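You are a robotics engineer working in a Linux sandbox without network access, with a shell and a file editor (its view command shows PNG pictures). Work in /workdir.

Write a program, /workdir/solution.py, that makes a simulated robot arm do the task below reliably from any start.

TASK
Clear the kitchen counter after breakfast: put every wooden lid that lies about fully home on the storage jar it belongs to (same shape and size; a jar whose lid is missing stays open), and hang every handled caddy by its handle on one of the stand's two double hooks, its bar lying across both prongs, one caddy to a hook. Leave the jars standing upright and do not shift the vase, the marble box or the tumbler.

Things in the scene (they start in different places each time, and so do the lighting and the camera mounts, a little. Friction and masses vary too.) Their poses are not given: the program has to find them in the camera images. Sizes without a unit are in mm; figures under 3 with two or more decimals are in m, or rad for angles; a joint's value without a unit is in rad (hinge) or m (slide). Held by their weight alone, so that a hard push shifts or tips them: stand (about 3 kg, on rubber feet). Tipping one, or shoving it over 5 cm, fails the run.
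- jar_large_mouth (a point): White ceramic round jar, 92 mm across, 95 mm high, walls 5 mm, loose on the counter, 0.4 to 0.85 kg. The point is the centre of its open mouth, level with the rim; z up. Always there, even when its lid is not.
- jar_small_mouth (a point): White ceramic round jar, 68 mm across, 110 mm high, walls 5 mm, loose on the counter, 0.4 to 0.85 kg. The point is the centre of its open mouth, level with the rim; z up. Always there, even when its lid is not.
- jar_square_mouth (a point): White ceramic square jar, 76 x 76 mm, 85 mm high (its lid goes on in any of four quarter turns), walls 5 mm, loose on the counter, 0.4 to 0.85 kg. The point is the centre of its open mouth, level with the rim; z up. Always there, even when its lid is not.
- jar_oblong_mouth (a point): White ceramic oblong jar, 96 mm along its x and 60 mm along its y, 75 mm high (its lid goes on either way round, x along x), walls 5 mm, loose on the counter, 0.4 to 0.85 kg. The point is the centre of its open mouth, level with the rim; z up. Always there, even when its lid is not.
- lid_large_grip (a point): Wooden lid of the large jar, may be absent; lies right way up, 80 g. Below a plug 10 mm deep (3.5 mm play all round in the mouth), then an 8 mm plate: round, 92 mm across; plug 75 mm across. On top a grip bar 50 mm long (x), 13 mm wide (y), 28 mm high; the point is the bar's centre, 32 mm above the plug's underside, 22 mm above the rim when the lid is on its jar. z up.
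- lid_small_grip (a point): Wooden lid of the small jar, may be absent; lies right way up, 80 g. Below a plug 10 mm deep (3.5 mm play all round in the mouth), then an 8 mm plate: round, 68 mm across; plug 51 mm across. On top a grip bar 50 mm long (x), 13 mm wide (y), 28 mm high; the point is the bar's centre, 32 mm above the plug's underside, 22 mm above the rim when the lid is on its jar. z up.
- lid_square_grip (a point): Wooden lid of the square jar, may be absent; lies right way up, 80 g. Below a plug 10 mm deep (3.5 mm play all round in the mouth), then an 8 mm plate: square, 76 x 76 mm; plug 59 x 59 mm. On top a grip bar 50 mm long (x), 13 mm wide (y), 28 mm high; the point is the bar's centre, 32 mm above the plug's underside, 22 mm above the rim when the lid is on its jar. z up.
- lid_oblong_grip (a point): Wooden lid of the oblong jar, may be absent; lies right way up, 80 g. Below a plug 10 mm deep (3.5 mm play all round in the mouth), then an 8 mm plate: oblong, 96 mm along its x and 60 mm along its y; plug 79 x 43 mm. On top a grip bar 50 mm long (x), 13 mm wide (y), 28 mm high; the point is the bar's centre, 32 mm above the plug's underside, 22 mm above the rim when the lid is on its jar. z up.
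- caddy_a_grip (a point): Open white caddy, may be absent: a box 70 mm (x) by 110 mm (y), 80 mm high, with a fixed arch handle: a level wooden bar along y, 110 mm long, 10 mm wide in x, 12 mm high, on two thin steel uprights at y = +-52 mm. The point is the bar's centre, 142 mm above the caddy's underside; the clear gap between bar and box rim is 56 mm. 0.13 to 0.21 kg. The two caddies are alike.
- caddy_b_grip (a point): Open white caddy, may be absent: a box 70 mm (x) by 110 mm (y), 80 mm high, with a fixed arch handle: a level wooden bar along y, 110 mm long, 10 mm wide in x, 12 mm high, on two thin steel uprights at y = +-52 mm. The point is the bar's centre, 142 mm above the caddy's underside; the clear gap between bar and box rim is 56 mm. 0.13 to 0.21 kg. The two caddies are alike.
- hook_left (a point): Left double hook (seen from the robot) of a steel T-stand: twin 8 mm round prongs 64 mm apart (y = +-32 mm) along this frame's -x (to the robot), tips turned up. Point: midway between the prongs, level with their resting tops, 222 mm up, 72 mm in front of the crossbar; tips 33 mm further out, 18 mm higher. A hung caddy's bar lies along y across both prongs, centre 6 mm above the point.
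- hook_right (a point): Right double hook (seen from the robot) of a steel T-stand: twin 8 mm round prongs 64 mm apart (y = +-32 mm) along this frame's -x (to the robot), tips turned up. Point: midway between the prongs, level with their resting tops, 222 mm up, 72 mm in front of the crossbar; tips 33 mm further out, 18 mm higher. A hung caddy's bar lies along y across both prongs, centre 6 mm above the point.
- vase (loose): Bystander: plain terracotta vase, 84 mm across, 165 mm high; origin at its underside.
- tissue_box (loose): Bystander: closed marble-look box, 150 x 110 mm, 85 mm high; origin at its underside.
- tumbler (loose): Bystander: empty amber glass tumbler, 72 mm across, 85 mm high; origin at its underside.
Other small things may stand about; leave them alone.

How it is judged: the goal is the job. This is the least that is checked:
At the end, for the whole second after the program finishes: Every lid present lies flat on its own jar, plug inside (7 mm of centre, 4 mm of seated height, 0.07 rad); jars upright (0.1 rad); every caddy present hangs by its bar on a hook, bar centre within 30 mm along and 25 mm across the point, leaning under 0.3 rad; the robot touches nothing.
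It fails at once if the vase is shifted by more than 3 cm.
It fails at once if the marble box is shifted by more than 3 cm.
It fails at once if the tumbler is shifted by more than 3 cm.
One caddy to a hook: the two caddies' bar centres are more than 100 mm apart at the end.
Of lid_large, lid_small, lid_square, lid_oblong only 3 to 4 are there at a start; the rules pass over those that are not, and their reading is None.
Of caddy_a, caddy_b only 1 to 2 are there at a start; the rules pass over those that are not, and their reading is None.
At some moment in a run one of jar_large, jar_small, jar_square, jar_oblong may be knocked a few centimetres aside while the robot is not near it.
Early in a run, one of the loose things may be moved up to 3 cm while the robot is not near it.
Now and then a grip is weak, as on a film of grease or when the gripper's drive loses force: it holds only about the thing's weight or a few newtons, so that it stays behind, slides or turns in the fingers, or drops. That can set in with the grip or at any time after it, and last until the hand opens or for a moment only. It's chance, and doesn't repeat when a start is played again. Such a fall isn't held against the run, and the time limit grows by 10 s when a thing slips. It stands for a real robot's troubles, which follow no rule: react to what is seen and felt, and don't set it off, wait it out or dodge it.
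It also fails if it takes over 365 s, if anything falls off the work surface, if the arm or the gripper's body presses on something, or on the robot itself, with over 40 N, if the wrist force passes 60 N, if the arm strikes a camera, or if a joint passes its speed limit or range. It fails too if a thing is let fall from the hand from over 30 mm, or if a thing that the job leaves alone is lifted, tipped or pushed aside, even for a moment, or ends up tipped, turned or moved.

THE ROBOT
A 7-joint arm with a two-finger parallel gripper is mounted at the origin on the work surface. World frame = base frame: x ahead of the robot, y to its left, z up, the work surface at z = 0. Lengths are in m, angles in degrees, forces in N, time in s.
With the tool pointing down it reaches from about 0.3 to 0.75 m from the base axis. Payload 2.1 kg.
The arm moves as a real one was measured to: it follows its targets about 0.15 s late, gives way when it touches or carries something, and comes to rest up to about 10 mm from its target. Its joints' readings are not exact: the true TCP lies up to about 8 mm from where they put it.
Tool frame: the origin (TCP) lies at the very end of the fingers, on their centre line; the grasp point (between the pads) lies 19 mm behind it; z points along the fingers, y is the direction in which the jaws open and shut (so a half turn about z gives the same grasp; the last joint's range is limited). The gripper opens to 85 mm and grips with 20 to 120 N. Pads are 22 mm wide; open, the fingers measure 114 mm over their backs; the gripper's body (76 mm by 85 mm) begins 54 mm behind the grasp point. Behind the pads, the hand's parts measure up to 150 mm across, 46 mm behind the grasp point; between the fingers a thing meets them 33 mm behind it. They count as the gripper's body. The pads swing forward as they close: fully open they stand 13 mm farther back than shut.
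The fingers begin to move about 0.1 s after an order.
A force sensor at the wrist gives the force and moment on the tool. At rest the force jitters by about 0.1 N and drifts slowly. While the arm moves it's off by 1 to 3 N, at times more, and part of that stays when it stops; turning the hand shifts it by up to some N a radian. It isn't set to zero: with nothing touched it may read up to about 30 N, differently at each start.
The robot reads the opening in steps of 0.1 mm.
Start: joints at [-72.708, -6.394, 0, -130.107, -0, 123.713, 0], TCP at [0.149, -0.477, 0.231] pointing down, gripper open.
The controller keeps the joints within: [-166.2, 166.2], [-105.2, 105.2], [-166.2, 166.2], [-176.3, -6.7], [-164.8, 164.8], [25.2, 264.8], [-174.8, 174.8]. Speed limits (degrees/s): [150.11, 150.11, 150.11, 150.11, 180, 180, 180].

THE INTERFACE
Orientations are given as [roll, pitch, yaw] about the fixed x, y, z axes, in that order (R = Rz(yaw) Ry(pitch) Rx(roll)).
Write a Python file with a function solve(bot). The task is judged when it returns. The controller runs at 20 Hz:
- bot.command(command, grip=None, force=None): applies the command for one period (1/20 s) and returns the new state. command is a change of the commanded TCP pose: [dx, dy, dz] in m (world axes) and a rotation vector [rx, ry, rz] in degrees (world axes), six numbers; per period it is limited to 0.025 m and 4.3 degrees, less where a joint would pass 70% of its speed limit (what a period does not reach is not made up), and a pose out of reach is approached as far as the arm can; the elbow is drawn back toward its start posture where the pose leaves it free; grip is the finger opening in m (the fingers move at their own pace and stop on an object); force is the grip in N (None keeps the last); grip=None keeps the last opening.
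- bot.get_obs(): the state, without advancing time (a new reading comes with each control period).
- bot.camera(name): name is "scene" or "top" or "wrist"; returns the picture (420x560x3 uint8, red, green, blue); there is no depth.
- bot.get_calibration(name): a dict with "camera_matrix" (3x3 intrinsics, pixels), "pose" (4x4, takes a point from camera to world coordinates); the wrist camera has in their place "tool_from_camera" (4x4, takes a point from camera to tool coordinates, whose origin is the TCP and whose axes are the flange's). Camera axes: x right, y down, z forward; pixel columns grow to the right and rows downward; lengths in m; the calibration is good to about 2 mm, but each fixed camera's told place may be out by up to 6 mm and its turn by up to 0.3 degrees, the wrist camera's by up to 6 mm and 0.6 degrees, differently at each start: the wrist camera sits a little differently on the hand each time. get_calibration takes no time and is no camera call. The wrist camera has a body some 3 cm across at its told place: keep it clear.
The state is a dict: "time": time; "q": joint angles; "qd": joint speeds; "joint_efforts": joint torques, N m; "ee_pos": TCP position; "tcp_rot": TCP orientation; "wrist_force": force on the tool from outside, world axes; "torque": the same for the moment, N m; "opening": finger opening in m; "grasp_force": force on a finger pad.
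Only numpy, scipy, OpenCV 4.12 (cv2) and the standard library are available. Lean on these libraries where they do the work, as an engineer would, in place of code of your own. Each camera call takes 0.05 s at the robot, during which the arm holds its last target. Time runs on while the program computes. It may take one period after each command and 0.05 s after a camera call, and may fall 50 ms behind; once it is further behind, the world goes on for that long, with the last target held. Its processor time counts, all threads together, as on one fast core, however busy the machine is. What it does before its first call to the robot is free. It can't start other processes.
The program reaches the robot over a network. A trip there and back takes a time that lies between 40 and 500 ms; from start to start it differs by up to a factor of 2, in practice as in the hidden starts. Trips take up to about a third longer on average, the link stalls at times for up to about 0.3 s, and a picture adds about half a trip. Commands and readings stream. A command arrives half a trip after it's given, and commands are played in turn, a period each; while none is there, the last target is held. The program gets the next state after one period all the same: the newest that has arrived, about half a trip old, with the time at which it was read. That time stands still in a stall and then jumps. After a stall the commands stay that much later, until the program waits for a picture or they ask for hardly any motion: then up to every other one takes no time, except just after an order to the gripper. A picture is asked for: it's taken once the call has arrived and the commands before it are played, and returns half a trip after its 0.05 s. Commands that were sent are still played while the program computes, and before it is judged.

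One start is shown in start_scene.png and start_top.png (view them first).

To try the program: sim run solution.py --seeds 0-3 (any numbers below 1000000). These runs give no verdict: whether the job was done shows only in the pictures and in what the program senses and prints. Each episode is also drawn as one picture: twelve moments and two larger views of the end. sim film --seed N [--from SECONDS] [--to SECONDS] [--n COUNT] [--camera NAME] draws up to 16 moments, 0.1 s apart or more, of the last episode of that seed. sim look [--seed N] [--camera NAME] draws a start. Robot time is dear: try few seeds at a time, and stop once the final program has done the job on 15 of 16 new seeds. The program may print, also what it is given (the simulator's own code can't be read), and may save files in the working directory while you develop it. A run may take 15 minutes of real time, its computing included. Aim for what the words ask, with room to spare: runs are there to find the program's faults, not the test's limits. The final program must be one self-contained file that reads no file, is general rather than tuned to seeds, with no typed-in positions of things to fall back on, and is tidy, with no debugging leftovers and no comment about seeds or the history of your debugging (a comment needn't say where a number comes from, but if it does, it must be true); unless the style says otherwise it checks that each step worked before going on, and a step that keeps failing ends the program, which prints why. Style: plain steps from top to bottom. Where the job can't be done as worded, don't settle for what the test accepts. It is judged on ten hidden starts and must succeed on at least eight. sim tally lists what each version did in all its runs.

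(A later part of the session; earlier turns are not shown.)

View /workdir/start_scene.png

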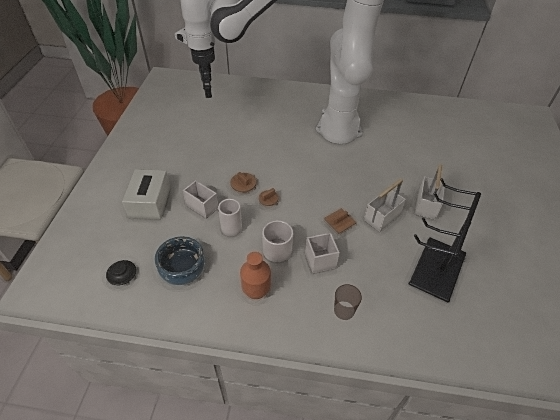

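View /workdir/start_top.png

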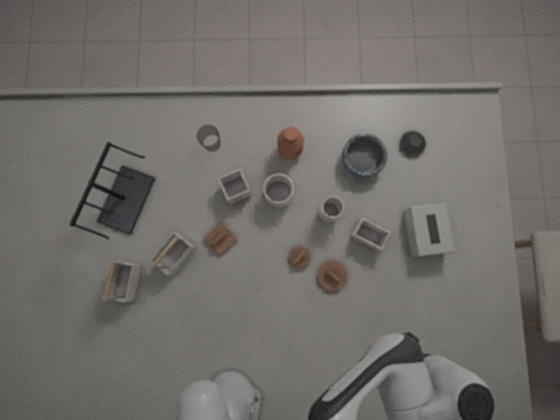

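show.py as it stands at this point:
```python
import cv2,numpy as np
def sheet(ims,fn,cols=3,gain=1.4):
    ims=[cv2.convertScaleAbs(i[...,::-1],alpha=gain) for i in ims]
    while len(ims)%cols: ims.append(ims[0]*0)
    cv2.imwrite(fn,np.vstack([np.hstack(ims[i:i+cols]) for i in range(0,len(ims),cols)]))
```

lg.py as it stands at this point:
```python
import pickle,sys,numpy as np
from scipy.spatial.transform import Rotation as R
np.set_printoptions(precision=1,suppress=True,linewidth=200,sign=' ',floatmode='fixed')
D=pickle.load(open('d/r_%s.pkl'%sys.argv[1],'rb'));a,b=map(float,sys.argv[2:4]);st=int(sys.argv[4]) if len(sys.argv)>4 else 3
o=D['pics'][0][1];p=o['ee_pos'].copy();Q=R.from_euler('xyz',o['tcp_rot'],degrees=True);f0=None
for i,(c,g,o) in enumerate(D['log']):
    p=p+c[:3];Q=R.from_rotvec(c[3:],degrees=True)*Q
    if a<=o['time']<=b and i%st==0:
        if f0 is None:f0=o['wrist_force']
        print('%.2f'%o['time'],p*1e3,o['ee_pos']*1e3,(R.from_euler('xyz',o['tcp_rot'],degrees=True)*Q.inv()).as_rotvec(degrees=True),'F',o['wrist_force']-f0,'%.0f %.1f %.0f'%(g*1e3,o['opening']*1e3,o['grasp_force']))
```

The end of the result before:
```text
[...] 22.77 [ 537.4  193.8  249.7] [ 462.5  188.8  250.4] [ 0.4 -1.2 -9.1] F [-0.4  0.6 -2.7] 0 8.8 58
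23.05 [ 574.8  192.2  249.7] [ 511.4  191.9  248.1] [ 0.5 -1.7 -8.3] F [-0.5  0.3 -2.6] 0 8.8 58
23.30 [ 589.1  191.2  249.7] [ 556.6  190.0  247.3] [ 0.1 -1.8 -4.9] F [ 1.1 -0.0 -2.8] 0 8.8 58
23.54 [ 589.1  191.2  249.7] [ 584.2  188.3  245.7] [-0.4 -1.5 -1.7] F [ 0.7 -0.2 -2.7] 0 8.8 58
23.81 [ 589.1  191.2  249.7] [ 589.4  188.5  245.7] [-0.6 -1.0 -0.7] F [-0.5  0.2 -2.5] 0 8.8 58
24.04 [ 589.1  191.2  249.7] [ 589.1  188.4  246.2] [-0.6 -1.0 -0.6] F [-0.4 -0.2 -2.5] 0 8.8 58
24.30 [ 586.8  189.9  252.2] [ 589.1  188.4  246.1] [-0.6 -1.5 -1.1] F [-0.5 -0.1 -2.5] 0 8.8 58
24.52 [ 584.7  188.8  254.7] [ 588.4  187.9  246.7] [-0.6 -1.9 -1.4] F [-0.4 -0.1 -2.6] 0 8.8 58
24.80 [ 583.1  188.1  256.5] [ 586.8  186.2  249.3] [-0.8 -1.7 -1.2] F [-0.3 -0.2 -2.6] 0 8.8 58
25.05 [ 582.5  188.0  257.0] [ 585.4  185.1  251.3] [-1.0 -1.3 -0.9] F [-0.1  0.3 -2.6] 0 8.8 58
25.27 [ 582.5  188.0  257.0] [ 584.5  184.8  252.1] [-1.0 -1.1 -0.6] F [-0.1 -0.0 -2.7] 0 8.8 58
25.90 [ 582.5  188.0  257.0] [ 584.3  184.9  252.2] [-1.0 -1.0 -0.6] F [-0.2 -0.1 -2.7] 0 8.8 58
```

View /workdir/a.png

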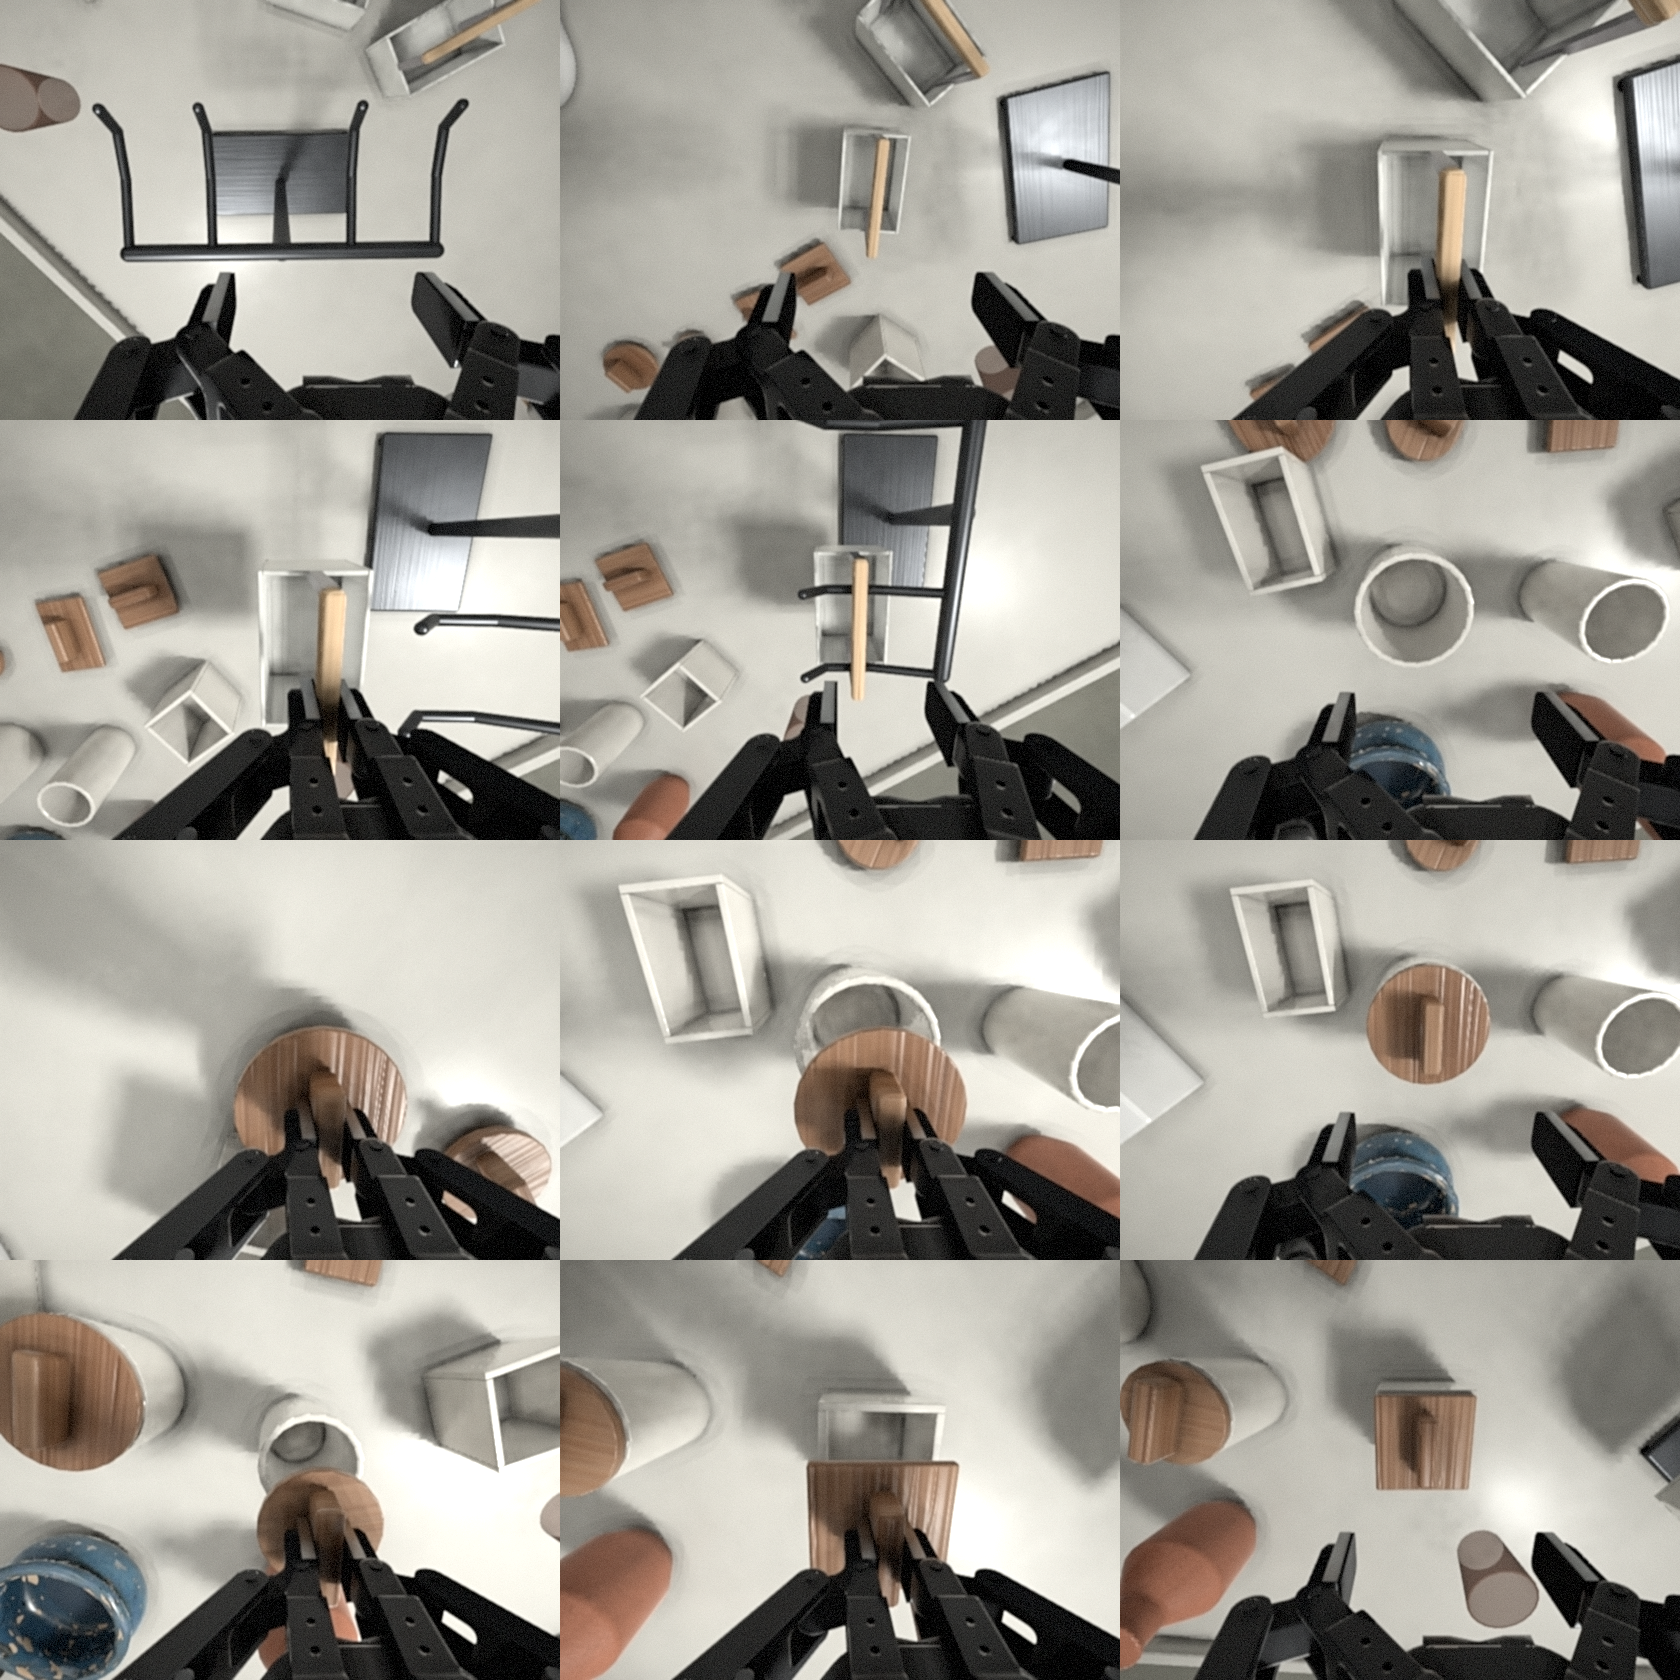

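```bash
cd /workdir; cat > off.py <<'E'
import pickle,sys,glob
import dev
from dev import *
from dev import _f
from show import *
dev.note=lambda *a:None
np.set_printoptions(precision=2,suppress=True,linewidth=200)
class Run:
    def __init__(s,n):
        s.D=D=pickle.load(open('d/r_%s.pkl'%n,'rb'));s.i=0
        s.r=Robot(s);s.r.calibrate_wrist_camera();s.r.rest=lambda:None
    def get_obs(s):return s.D['pics'][s.i][1]
    def camera(s,n):return s.D['pics'][s.i][2]
    def get_calibration(s,n):return s.D['cal'][n]
    def view(s,i):
        s.i=i;n=s.D['pics'][i][0];v=s.r.look() if n=='wrist' else s.r.overview(n);v.im=s.camera(0);v.tool=s.r.tool();return v
    def notes(s,i,name):return [n[2] for n in s.D['notes'] if n[1]==i and n[2][0]==name][0]
def ov(v,models,T,sc=4,w=140,h=105):
    c=np.mean([v.project(apply(T,e(v,T)[1])).mean(0) for e in models],0);w,h=560//sc,420//sc
    x,y=int(np.clip(c[0]-w/2,0,560-w)),int(np.clip(c[1]-h/2,0,420-h))
    I=cv2.resize(v.im[y:y+h,x:x+w],None,fx=sc,fy=sc,interpolation=cv2.INTER_CUBIC)
    for e in models:
        for u in v.project(apply(T,e(v,T)[1])): cv2.circle(I,tuple(int(q) for q in np.round((u-(x,y)+.5)*sc-.5)),1,(0,255,0),-1)
    return cv2.resize(I,(560,420))
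E
cat > t6.py <<'E'
from off import *
R=Run(36252);L=[]
def prof(v,e,T):
    n,P,N=e(v,T);px=v.project(apply(T,P));ok=v.sample('clear',px)>.9;st=np.arange(-4,4.1,1)
    for nm in('warm','light'):print('  ',nm,v.sample(nm,px[ok,None]+st[:,None]*N[ok,None]).mean(0))
for i,nm,k in ((16,'lid',0),(18,'held',0),(19,'on jar',0),(25,'on jar',1),(30,'held',2),(31,'on jar',2)):
    n=R.notes(i,nm);T=n[3 if nm=='lid' else 1][0];v=R.view(i);e=silhouette_edges(lid_parts(KINDS[k]));L.append(ov(v,[e],T,3));print(i);prof(v,e,T)
cm=[silhouette_edges([CADDY_BAR]),rim_edges(.07,.11,0,.003,-.062)]
L.append(ov(R.view(8),cm,R.notes(8,'held')[1][0],2))
v=R.view(7);L.append(ov(v,cm,R.notes(6,'caddy')[3][0],2))
L.append(ov(R.view(5),[stand_edges],R.notes(5,'stand')[3][0],1))
sheet(L,'a.png')
E
python3 t6.py; python3 lg.py 36252 99.5 103.5 3;python3 lg.py 36252 29.5 33 3
```

View /workdir/a.png

```text
16
   warm [0.21 0.19 0.17 0.15 0.11 0.08 0.05 0.03 0.02]
   light [0.61 0.61 0.6  0.58 0.58 0.58 0.6  0.63 0.65]
18
   warm [0.21 0.19 0.16 0.13 0.1  0.07 0.05 0.03 0.02]
   light [0.65 0.66 0.67 0.7  0.75 0.8  0.83 0.84 0.84]
19
   warm [0.24 0.23 0.21 0.17 0.13 0.08 0.05 0.02 0.01]
   light [0.67 0.67 0.67 0.69 0.76 0.85 0.91 0.92 0.91]
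25
   warm [0.22 0.21 0.19 0.16 0.12 0.08 0.04 0.02 0.01]
   light [0.62 0.62 0.63 0.67 0.76 0.86 0.94 0.97 0.99]
30
   warm [0.13 0.12 0.11 0.09 0.06 0.04 0.02 0.01 0.01]
   light [0.65 0.63 0.63 0.66 0.75 0.84 0.88 0.89 0.88]
31
   warm [0.22 0.21 0.18 0.15 0.11 0.07 0.04 0.02 0.01]
   light [0.67 0.68 0.66 0.66 0.72 0.8  0.84 0.85 0.87]
99.55 [ 426.6 -220.3   30.5] [ 419.4 -217.8   32.5] [ 0.0  1.0  0.8] F [ 0.0  0.0  0.0] 26 40.0 0
99.74 [ 426.6 -220.3   30.5] [ 420.6 -218.4   33.3] [-0.0  0.9  0.8] F [ 0.0  0.1 -0.4] 26 34.0 0
99.89 [ 426.6 -220.3   30.5] [ 420.9 -218.5   33.3] [-0.0  0.9  0.8] F [-0.0 -0.0 -0.2] 26 25.9 0
100.03 [ 426.6 -220.3   28.3] [ 420.8 -218.5   33.2] [-0.1  0.8  0.8] F [-0.1 -0.0 -0.2] 26 25.9 0
100.17 [ 426.5 -220.4   26.1] [ 420.9 -218.5   33.2] [-0.1  0.7  0.8] F [-0.0 -0.1 -0.3] 26 25.9 0
100.35 [ 426.5 -220.4   23.8] [ 420.4 -218.2   32.2] [-0.1  0.7  0.7] F [-0.2 -0.1 -0.2] 26 25.9 0
100.49 [ 426.6 -220.6   21.6] [ 419.9 -218.0   30.1] [-0.0  0.8  0.7] F [-0.1 -0.1  0.1] 26 25.9 0
100.64 [ 426.8 -220.8   19.4] [ 419.9 -218.0   27.6] [ 0.1  0.9  0.6] F [ 0.1 -0.2 -0.4] 26 25.9 0
100.78 [ 427.0 -220.9   17.2] [ 420.1 -218.1   25.6] [ 0.1  1.0  0.6] F [-0.1  0.3 -0.2] 26 25.9 0
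100.95 [ 427.1 -221.1   15.0] [ 420.3 -218.3   23.0] [ 0.2  1.0  0.5] F [ 0.1 -0.1 -0.0] 26 25.9 0
101.08 [ 427.2 -221.1   21.7] [ 420.9 -218.7   21.9] [ 0.2  1.0  0.5] F [-0.2  0.0  1.2] 26 25.9 1
101.23 [ 427.2 -221.1   21.7] [ 421.1 -218.9   21.8] [ 0.1  1.0  0.5] F [-1.2  0.5  4.4] 26 25.9 2
101.39 [ 427.2 -221.1   21.7] [ 421.6 -219.2   22.0] [ 0.1  0.9  0.5] F [-0.0 -0.1 -0.3] 26 25.9 0
101.53 [ 427.2 -221.1   21.7] [ 422.9 -219.6   22.7] [ 0.1  0.8  0.5] F [ 0.2  0.2 -0.3] 26 25.9 0
101.69 [ 427.2 -221.1   21.7] [ 422.9 -219.5   22.7] [ 0.1  0.8  0.5] F [ 0.0  0.1 -0.4] 0 25.9 0
101.83 [ 427.2 -221.1   21.7] [ 422.9 -219.6   22.7] [ 0.1  0.8  0.5] F [-0.1  0.0 -0.2] 0 25.9 0
101.99 [ 427.2 -221.1   21.7] [ 422.9 -219.5   22.7] [ 0.1  0.8  0.5] F [-0.0  0.0 -0.4] 0 20.1 0
102.14 [ 427.2 -221.1   21.7] [ 423.6 -219.9   23.2] [ 0.0  0.7  0.5] F [ 0.1 -0.0 -1.1] 0 12.0 59
102.30 [ 427.2 -221.1   22.5] [ 423.6 -219.9   23.2] [ 0.0  0.7  0.5] F [ 0.1 -0.0 -1.2] 0 12.0 59
102.44 [ 427.2 -221.1   31.7] [ 423.6 -219.9   23.2] [ 0.0  0.7  0.5] F [ 0.1 -0.0 -1.0] 0 12.0 59
102.59 [ 427.2 -221.1   41.0] [ 423.6 -219.9   23.2] [ 0.0  0.7  0.5] F [ 0.1  0.2 -1.1] 0 12.0 59
102.72 [ 427.2 -221.1   41.7] [ 424.7 -220.4   23.9] [-0.0  0.6  0.5] F [ 0.0  0.1 -1.6] 0 12.0 59
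102.90 [ 427.2 -221.1   41.7] [ 430.3 -223.2   31.0] [-0.4 -0.2  0.5] F [-0.1 -0.1 -1.4] 0 12.0 59
103.04 [ 427.2 -221.1   41.7] [ 432.0 -224.0   36.6] [-0.6 -0.5  0.5] F [-0.1  0.2 -0.6] 0 12.0 59
103.19 [ 427.2 -221.1   41.7] [ 431.7 -223.9   37.2] [-0.5 -0.5  0.5] F [ 0.4  0.1 -1.3] 0 12.0 59
29.62 [ 635.1  261.4  247.0] [ 631.9  261.6  250.8] [ 1.1 -0.0  0.5] F [ 0.0  0.0  0.0] 0 8.8 58
29.77 [ 636.0  261.0  244.1] [ 631.5  261.4  248.0] [ 1.1  0.3  0.5] F [ 0.3 -0.0 -0.3] 0 8.8 58
29.90 [ 636.9  260.6  241.2] [ 631.2  261.3  245.4] [ 1.1  0.8  0.5] F [ 0.5 -0.4  0.0] 0 8.8 58
30.06 [ 638.0  260.3  238.3] [ 631.0  261.2  242.9] [ 1.1  1.2  0.4] F [ 0.3  0.1  0.2] 0 8.8 58
30.22 [ 639.1  260.0  235.3] [ 630.8  260.5  240.3] [ 0.9  1.7  0.4] F [-0.0 -0.2  0.1] 0 8.8 58
30.33 [ 640.2  259.9  232.4] [ 630.7  260.0  238.2] [ 0.7  2.1  0.4] F [-0.0 -0.4 -0.1] 0 8.8 58
30.50 [ 641.3  260.0  229.5] [ 631.4  259.6  235.5] [ 0.5  2.5  0.5] F [-0.0 -0.1 -0.4] 0 8.8 58
30.67 [ 642.1  260.1  226.5] [ 633.0  259.7  232.2] [ 0.4  2.6  0.5] F [ 0.2 -0.2  0.2] 0 8.8 58
30.81 [ 642.5  260.2  223.6] [ 634.3  259.7  229.2] [ 0.3  2.6  0.6] F [-0.2  0.2  0.3] 0 8.8 58
30.97 [ 642.6  260.2  220.7] [ 635.4  259.8  226.0] [ 0.3  2.4  0.6] F [-0.0 -0.0  0.3] 0 8.8 58
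31.10 [ 642.5  260.3  217.7] [ 636.1  260.0  223.2] [ 0.3  2.2  0.6] F [ 0.2 -0.2  0.0] 0 8.8 58
31.23 [ 642.1  260.3  214.8] [ 636.5  260.1  220.5] [ 0.4  2.1  0.6] F [ 0.1  0.0 -0.0] 0 8.8 58
31.41 [ 641.7  260.3  212.9] [ 636.6  260.1  216.9] [ 0.5  1.9  0.6] F [ 0.1  0.1  0.1] 0 8.8 58
31.56 [ 641.2  260.2  212.9] [ 637.1  260.2  215.8] [ 0.5  1.7  0.6] F [-0.6 -0.2  3.4] 0 8.8 59
31.68 [ 640.8  260.2  217.9] [ 637.3  260.4  215.7] [ 0.5  1.5  0.7] F [-0.8 -0.3  5.3] 0 8.8 59
31.85 [ 640.8  260.2  217.9] [ 637.3  260.4  215.7] [ 0.5  1.5  0.7] F [-0.8 -0.4  5.4] 0 8.8 59
32.01 [ 640.8  260.2  217.9] [ 637.3  260.4  215.8] [ 0.5  1.5  0.7] F [-0.4 -0.4  3.6] 45 8.8 59
32.15 [ 640.8  260.2  217.9] [ 637.3  260.4  215.8] [ 0.5  1.5  0.7] F [-0.5 -0.4  3.5] 45 8.8 59
32.27 [ 640.8  260.2  217.9] [ 637.3  260.4  215.8] [ 0.6  1.5  0.7] F [-0.0 -0.2  1.9] 45 9.4 31
32.44 [ 640.8  260.2  217.9] [ 637.3  260.5  215.8] [ 0.5  1.5  0.7] F [-0.0 -0.1  2.3] 45 33.4 0
32.60 [ 640.8  260.2  217.9] [ 637.2  260.6  215.8] [ 0.5  1.5  0.7] F [ 0.1 -0.3  1.8] 45 45.0 0
32.77 [ 640.8  260.2  218.5] [ 637.3  260.6  215.9] [ 0.6  1.5  0.7] F [ 0.0 -0.1  1.7] 45 45.0 0
32.91 [ 640.8  260.2  226.9] [ 637.3  260.5  215.8] [ 0.5  1.5  0.7] F [ 0.0 -0.2  2.0] 45 45.0 0
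```

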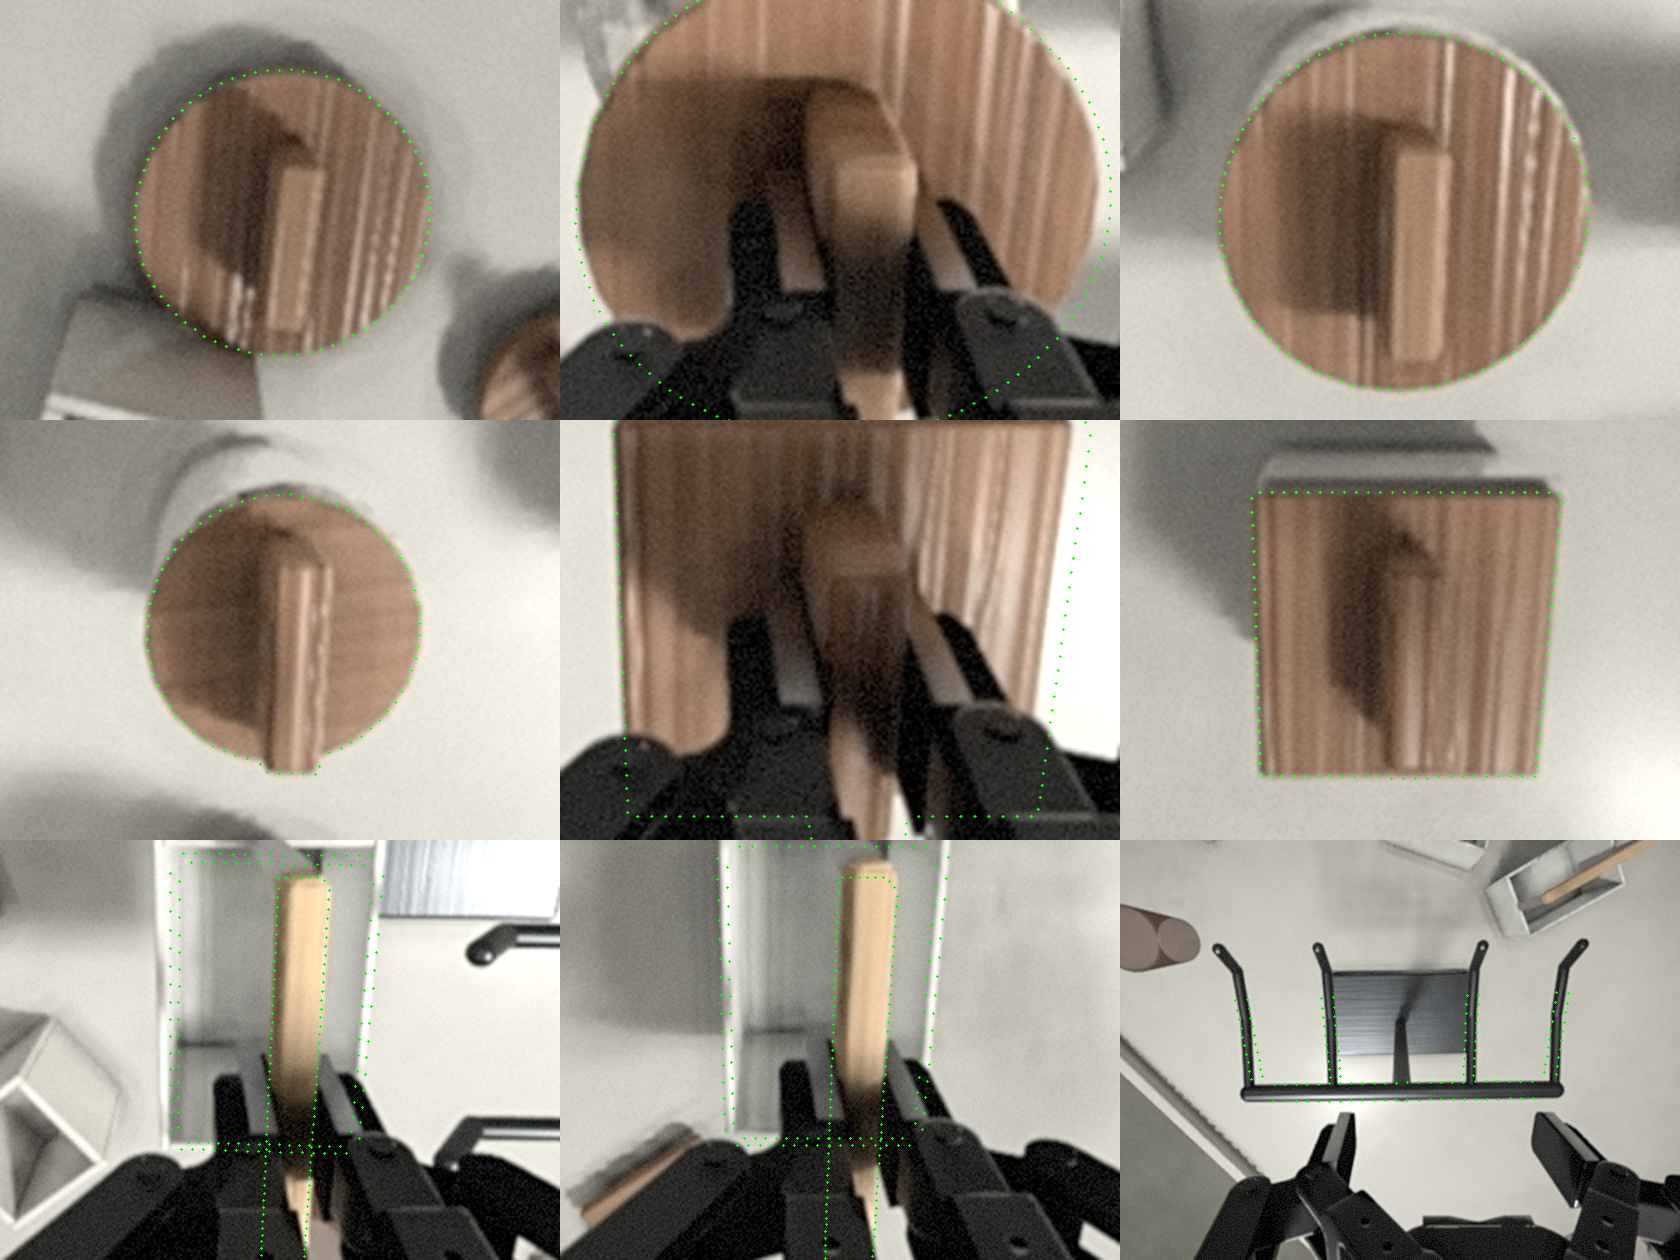

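```bash
cd /workdir; cat > t7.py <<'E'
from off import *
R=Run(36252);v=R.view(5);S=R.notes(5,'stand')[3][0]
# prong centre lines cut with the planes y=+-0.117
Ci=np.linalg.inv(S)@v.camera
for row in list(range(106,242,8))+[249,252]:
    out=[]
    for (a,b),y in (((88,140),-.117),((425,475),.117)):
        w=np.clip(.6-v.light[row,a:b],0,.25);u=a+(w*np.arange(b-a)).sum()/w.sum()
        d=Ci[:3,:3]@np.linalg.solve(v.matrix,(u,row,1));out.append((Ci[:3,3]+d*(y-Ci[1,3])/d[1])*1e3)
    print(row,out[0],out[1],np.mean(out,0))
print(v.light[238:266,170], v.light[238:266,390])
L=[]
for i,nm,k in ((15,'lid',0),(16,'lid',0),(17,'held',0),(18,'held',0),(19,'on jar',0),(22,'lid',1),(23,'held',1),(24,'held',1),(25,'on jar',1),(28,'lid',2),(29,'held',2),(30,'held',2),(31,'on jar',2),(35,'lid',3),(36,'held',3),(37,'held',3),(38,'on jar',3)):
    n=R.notes(i,nm);T=n[3 if nm=='lid' else 1][0];v=R.view(i);s=''
    ref={'lid':np.eye(4),'held':v.tool@DOWN}.get(nm)
    if ref is None: ref=raised(R.notes(i-1,'jar again')[1][0],SEATED_Z)
    for g in (0,1.5,3):
        v.brown=g*v.warm-v.light;e=silhouette_edges(lid_parts(KINDS[k]),'brown')
        r=fit([v],[e],T,FREE if nm=='on jar' else LEVEL,(6,5,4,3,2,2));s+=_f(np.linalg.inv(ref)@r.pose)+'%.2f '%r.score
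        if g==1.5 and i in(16,18,25,28,30,31):L.append(ov(v,[e],r.pose,2 if nm=='held' else 3))
    print(i,nm,s)
sheet(L,'a.png')
E
python3 t7.py
```

View /workdir/a.png

```text
106 [ -42.71 -117.     10.99] [-36.86 117.     9.92] [-39.79   0.    10.46]
114 [ -37.61 -117.      7.21] [-31.75 117.     3.7 ] [-34.68   0.     5.46]
122 [ -32.11 -117.      1.35] [-26.22 117.    -3.28] [-29.16   0.    -0.97]
130 [ -26.21 -117.     -4.92] [-20.49 117.    -7.43] [-23.35   0.    -6.18]
138 [ -20.46 -117.     -6.01] [-14.9  117.    -7.55] [-17.68   0.    -6.78]
146 [ -14.72 -117.     -5.89] [ -9.21 117.    -7.65] [-11.97   0.    -6.77]
154 [  -8.91 -117.     -5.68] [ -3.39 117.    -7.89] [-6.15  0.   -6.79]
162 [  -2.96 -117.     -5.7 ] [  2.5  117.    -7.94] [-0.23  0.   -6.82]
170 [   3.03 -117.     -5.37] [  8.52 117.    -8.08] [ 5.77  0.   -6.73]
178 [   9.17 -117.     -5.34] [ 14.45 117.    -7.38] [11.81  0.   -6.36]
186 [  14.91 -117.     -3.38] [ 20.31 117.    -6.11] [17.61  0.   -4.74]
194 [  20.78 -117.     -1.85] [ 26.12 117.    -4.58] [23.45 -0.   -3.22]
202 [  26.64 -117.     -0.21] [ 31.99 117.    -3.14] [29.32 -0.   -1.67]
210 [  32.51 -117.      1.45] [ 37.81 117.    -1.45] [35.16  0.    0.  ]
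218 [  38.39 -117.      3.16] [ 43.75 117.    -0.03] [41.07  0.    1.56]
226 [  44.39 -117.      4.63] [ 49.75 117.     1.33] [47.07  0.    2.98]
234 [  50.26 -117.      6.45] [ 55.73 117.     2.84] [53.   -0.    4.64]
249 [  62.43 -117.      7.65] [ 67.02 117.     5.68] [64.73  0.    6.66]
252 [  64.21 -117.      9.24] [ 69.39 117.     6.04] [66.8   0.    7.64]
[1.15 1.15 1.15 1.16 1.11 0.93 0.61 0.32 0.18 0.17 0.2  0.23 0.28 0.34 0.35 0.36 0.46 0.68 0.89 0.98 0.9  0.71 0.62 0.77 1.01 1.14 1.17 1.17] [1.08 1.04 0.91 0.66 0.39 0.24 0.2  0.22 0.23 0.24 0.29 0.35 0.38 0.38 0.35 0.34 0.34 0.33 0.33 0.41 0.62 0.88 1.04 1.07 1.07 1.06 1.05 1.05]
Traceback (most recent call last):
  File "/workdir/t7.py", line 19, in <module>
    r=fit([v],[e],T,FREE if nm=='on jar' else LEVEL,(6,5,4,3,2,2));s+=_f(np.linalg.inv(ref)@r.pose)+'%.2f '%r.score
                                                                      ^^
NameError: name '_f' is not defined
```

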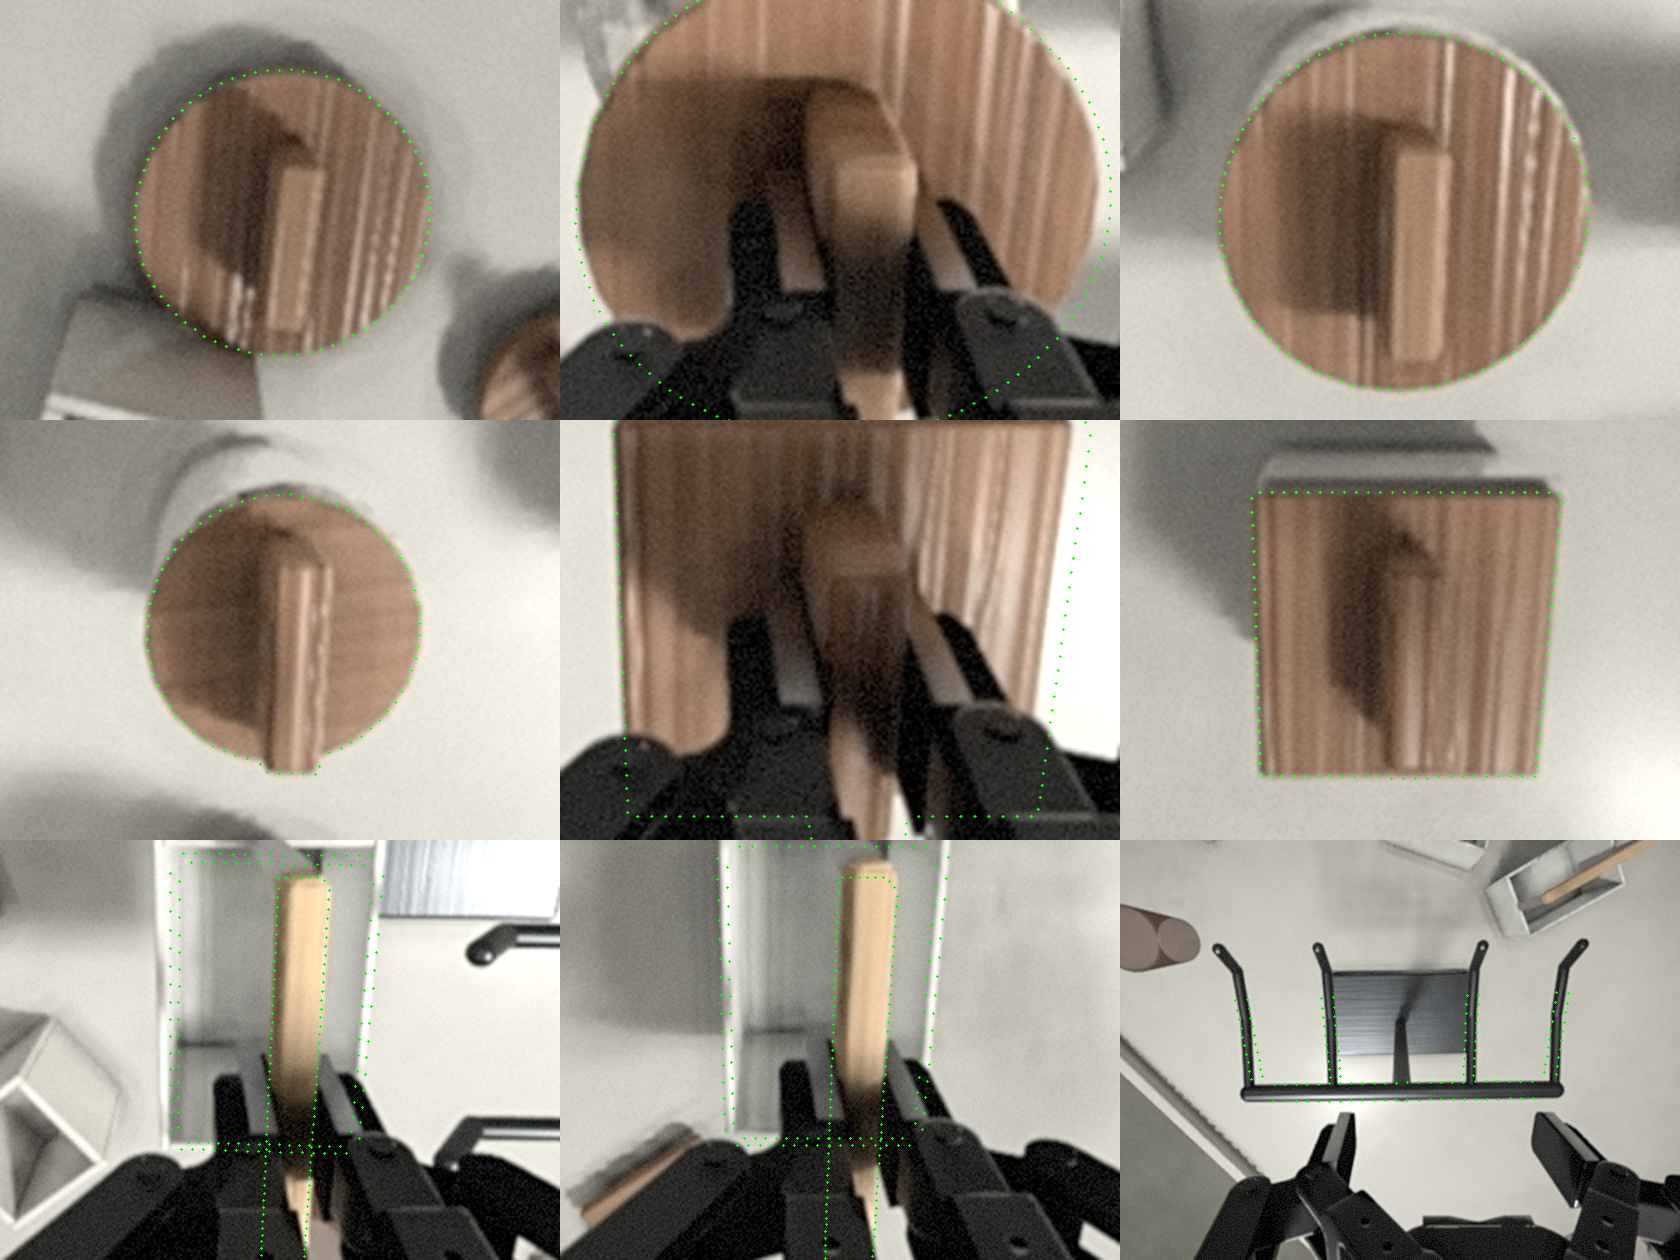

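```bash
cd /workdir; echo "F=_f" >> off.py; sed -i 's/s+=_f(/s+=F(/' t7.py; python3 t7.py | tail -17
```

View /workdir/a.png

```text
15 lid [349.1 -324.4 41.4 y-178.3 t0.0]0.48 [350.5 -323.8 37.0 y177.5 t0.0]0.57 [350.8 -324.0 36.3 y179.3 t0.0]0.54 
16 lid [350.1 -324.8 39.7 y-1.3 t0.0]0.52 [351.4 -323.6 36.4 y-2.1 t0.0]0.56 [352.0 -323.3 35.3 y-2.4 t0.0]0.56 
17 held [2.1 0.9 10.0 y-4.8 t0.1]0.48 [1.3 0.5 13.5 y-3.0 t0.1]0.59 [1.6 0.4 12.6 y-5.2 t0.1]0.51 
18 held [1.8 -0.1 10.6 y1.9 t0.0]0.63 [1.8 0.0 10.3 y-0.9 t0.0]0.57 [1.9 0.1 10.0 y-0.0 t0.0]0.63 
19 on jar [0.9 -2.7 -1.4 y6.1 t3.1]0.78 [1.3 -2.4 -1.6 y3.8 t2.5]0.76 [1.2 -2.4 -2.0 y3.8 t2.9]0.78 
22 lid [418.5 -221.3 35.1 y29.5 t0.0]0.58 [419.0 -220.6 33.8 y33.0 t0.0]0.67 [419.6 -220.0 32.8 y33.1 t0.0]0.46 
23 held [0.3 0.1 16.1 y-1.5 t0.0]0.60 [0.1 0.2 16.3 y-2.8 t0.1]0.53 [0.9 0.1 13.7 y-4.3 t0.1]0.55 
24 held [0.4 0.3 13.6 y-1.6 t0.0]0.38 [1.1 0.2 11.3 y1.1 t0.0]0.40 [0.5 0.3 12.2 y0.2 t0.0]0.43 
25 on jar [1.9 -1.0 -0.3 y0.9 t2.5]0.71 [2.1 -1.2 -0.6 y-1.3 t2.2]0.68 [2.1 -1.0 -0.8 y-1.3 t2.6]0.71 
28 lid [471.1 21.0 40.7 y73.9 t0.0]0.48 [472.8 25.7 29.8 y74.1 t0.0]0.63 [472.8 25.9 29.8 y74.0 t0.0]0.64 
29 held [1.9 -0.0 9.2 y-0.2 t0.0]0.78 [1.8 0.0 9.1 y0.0 t0.0]0.78 [1.9 0.0 9.0 y-0.0 t0.0]0.85 
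30 held [2.2 0.1 8.6 y0.1 t0.0]0.78 [2.0 0.1 8.7 y0.2 t0.0]0.88 [2.0 0.1 8.6 y0.2 t0.0]0.78 
31 on jar [2.9 -2.8 -0.3 y-0.2 t0.6]0.58 [4.6 -2.8 -1.8 y0.1 t1.2]0.76 [4.6 -2.8 -1.9 y0.1 t1.2]0.77 
35 lid [463.9 -90.4 33.2 y154.7 t0.0]0.60 [465.5 -88.9 31.1 y154.9 t0.0]0.40 [464.4 -87.7 34.3 y154.9 t0.0]0.58 
36 held [-1.8 0.3 8.0 y-0.2 t0.0]0.71 [-1.6 0.4 8.0 y-0.1 t0.0]0.71 [-1.6 0.3 8.1 y-0.1 t0.0]0.67 
37 held [-3.1 0.6 13.1 y-0.3 t0.0]0.59 [-2.6 0.5 11.1 y-0.4 t0.0]0.71 [-2.4 0.5 10.7 y-0.4 t0.0]0.67 
38 on jar [-1.0 -1.5 -6.9 y-1.8 t12.9]0.52 [0.7 -2.2 -3.7 y-2.2 t7.0]0.48 [2.8 -3.0 -4.0 y-0.8 t2.6]0.54
```

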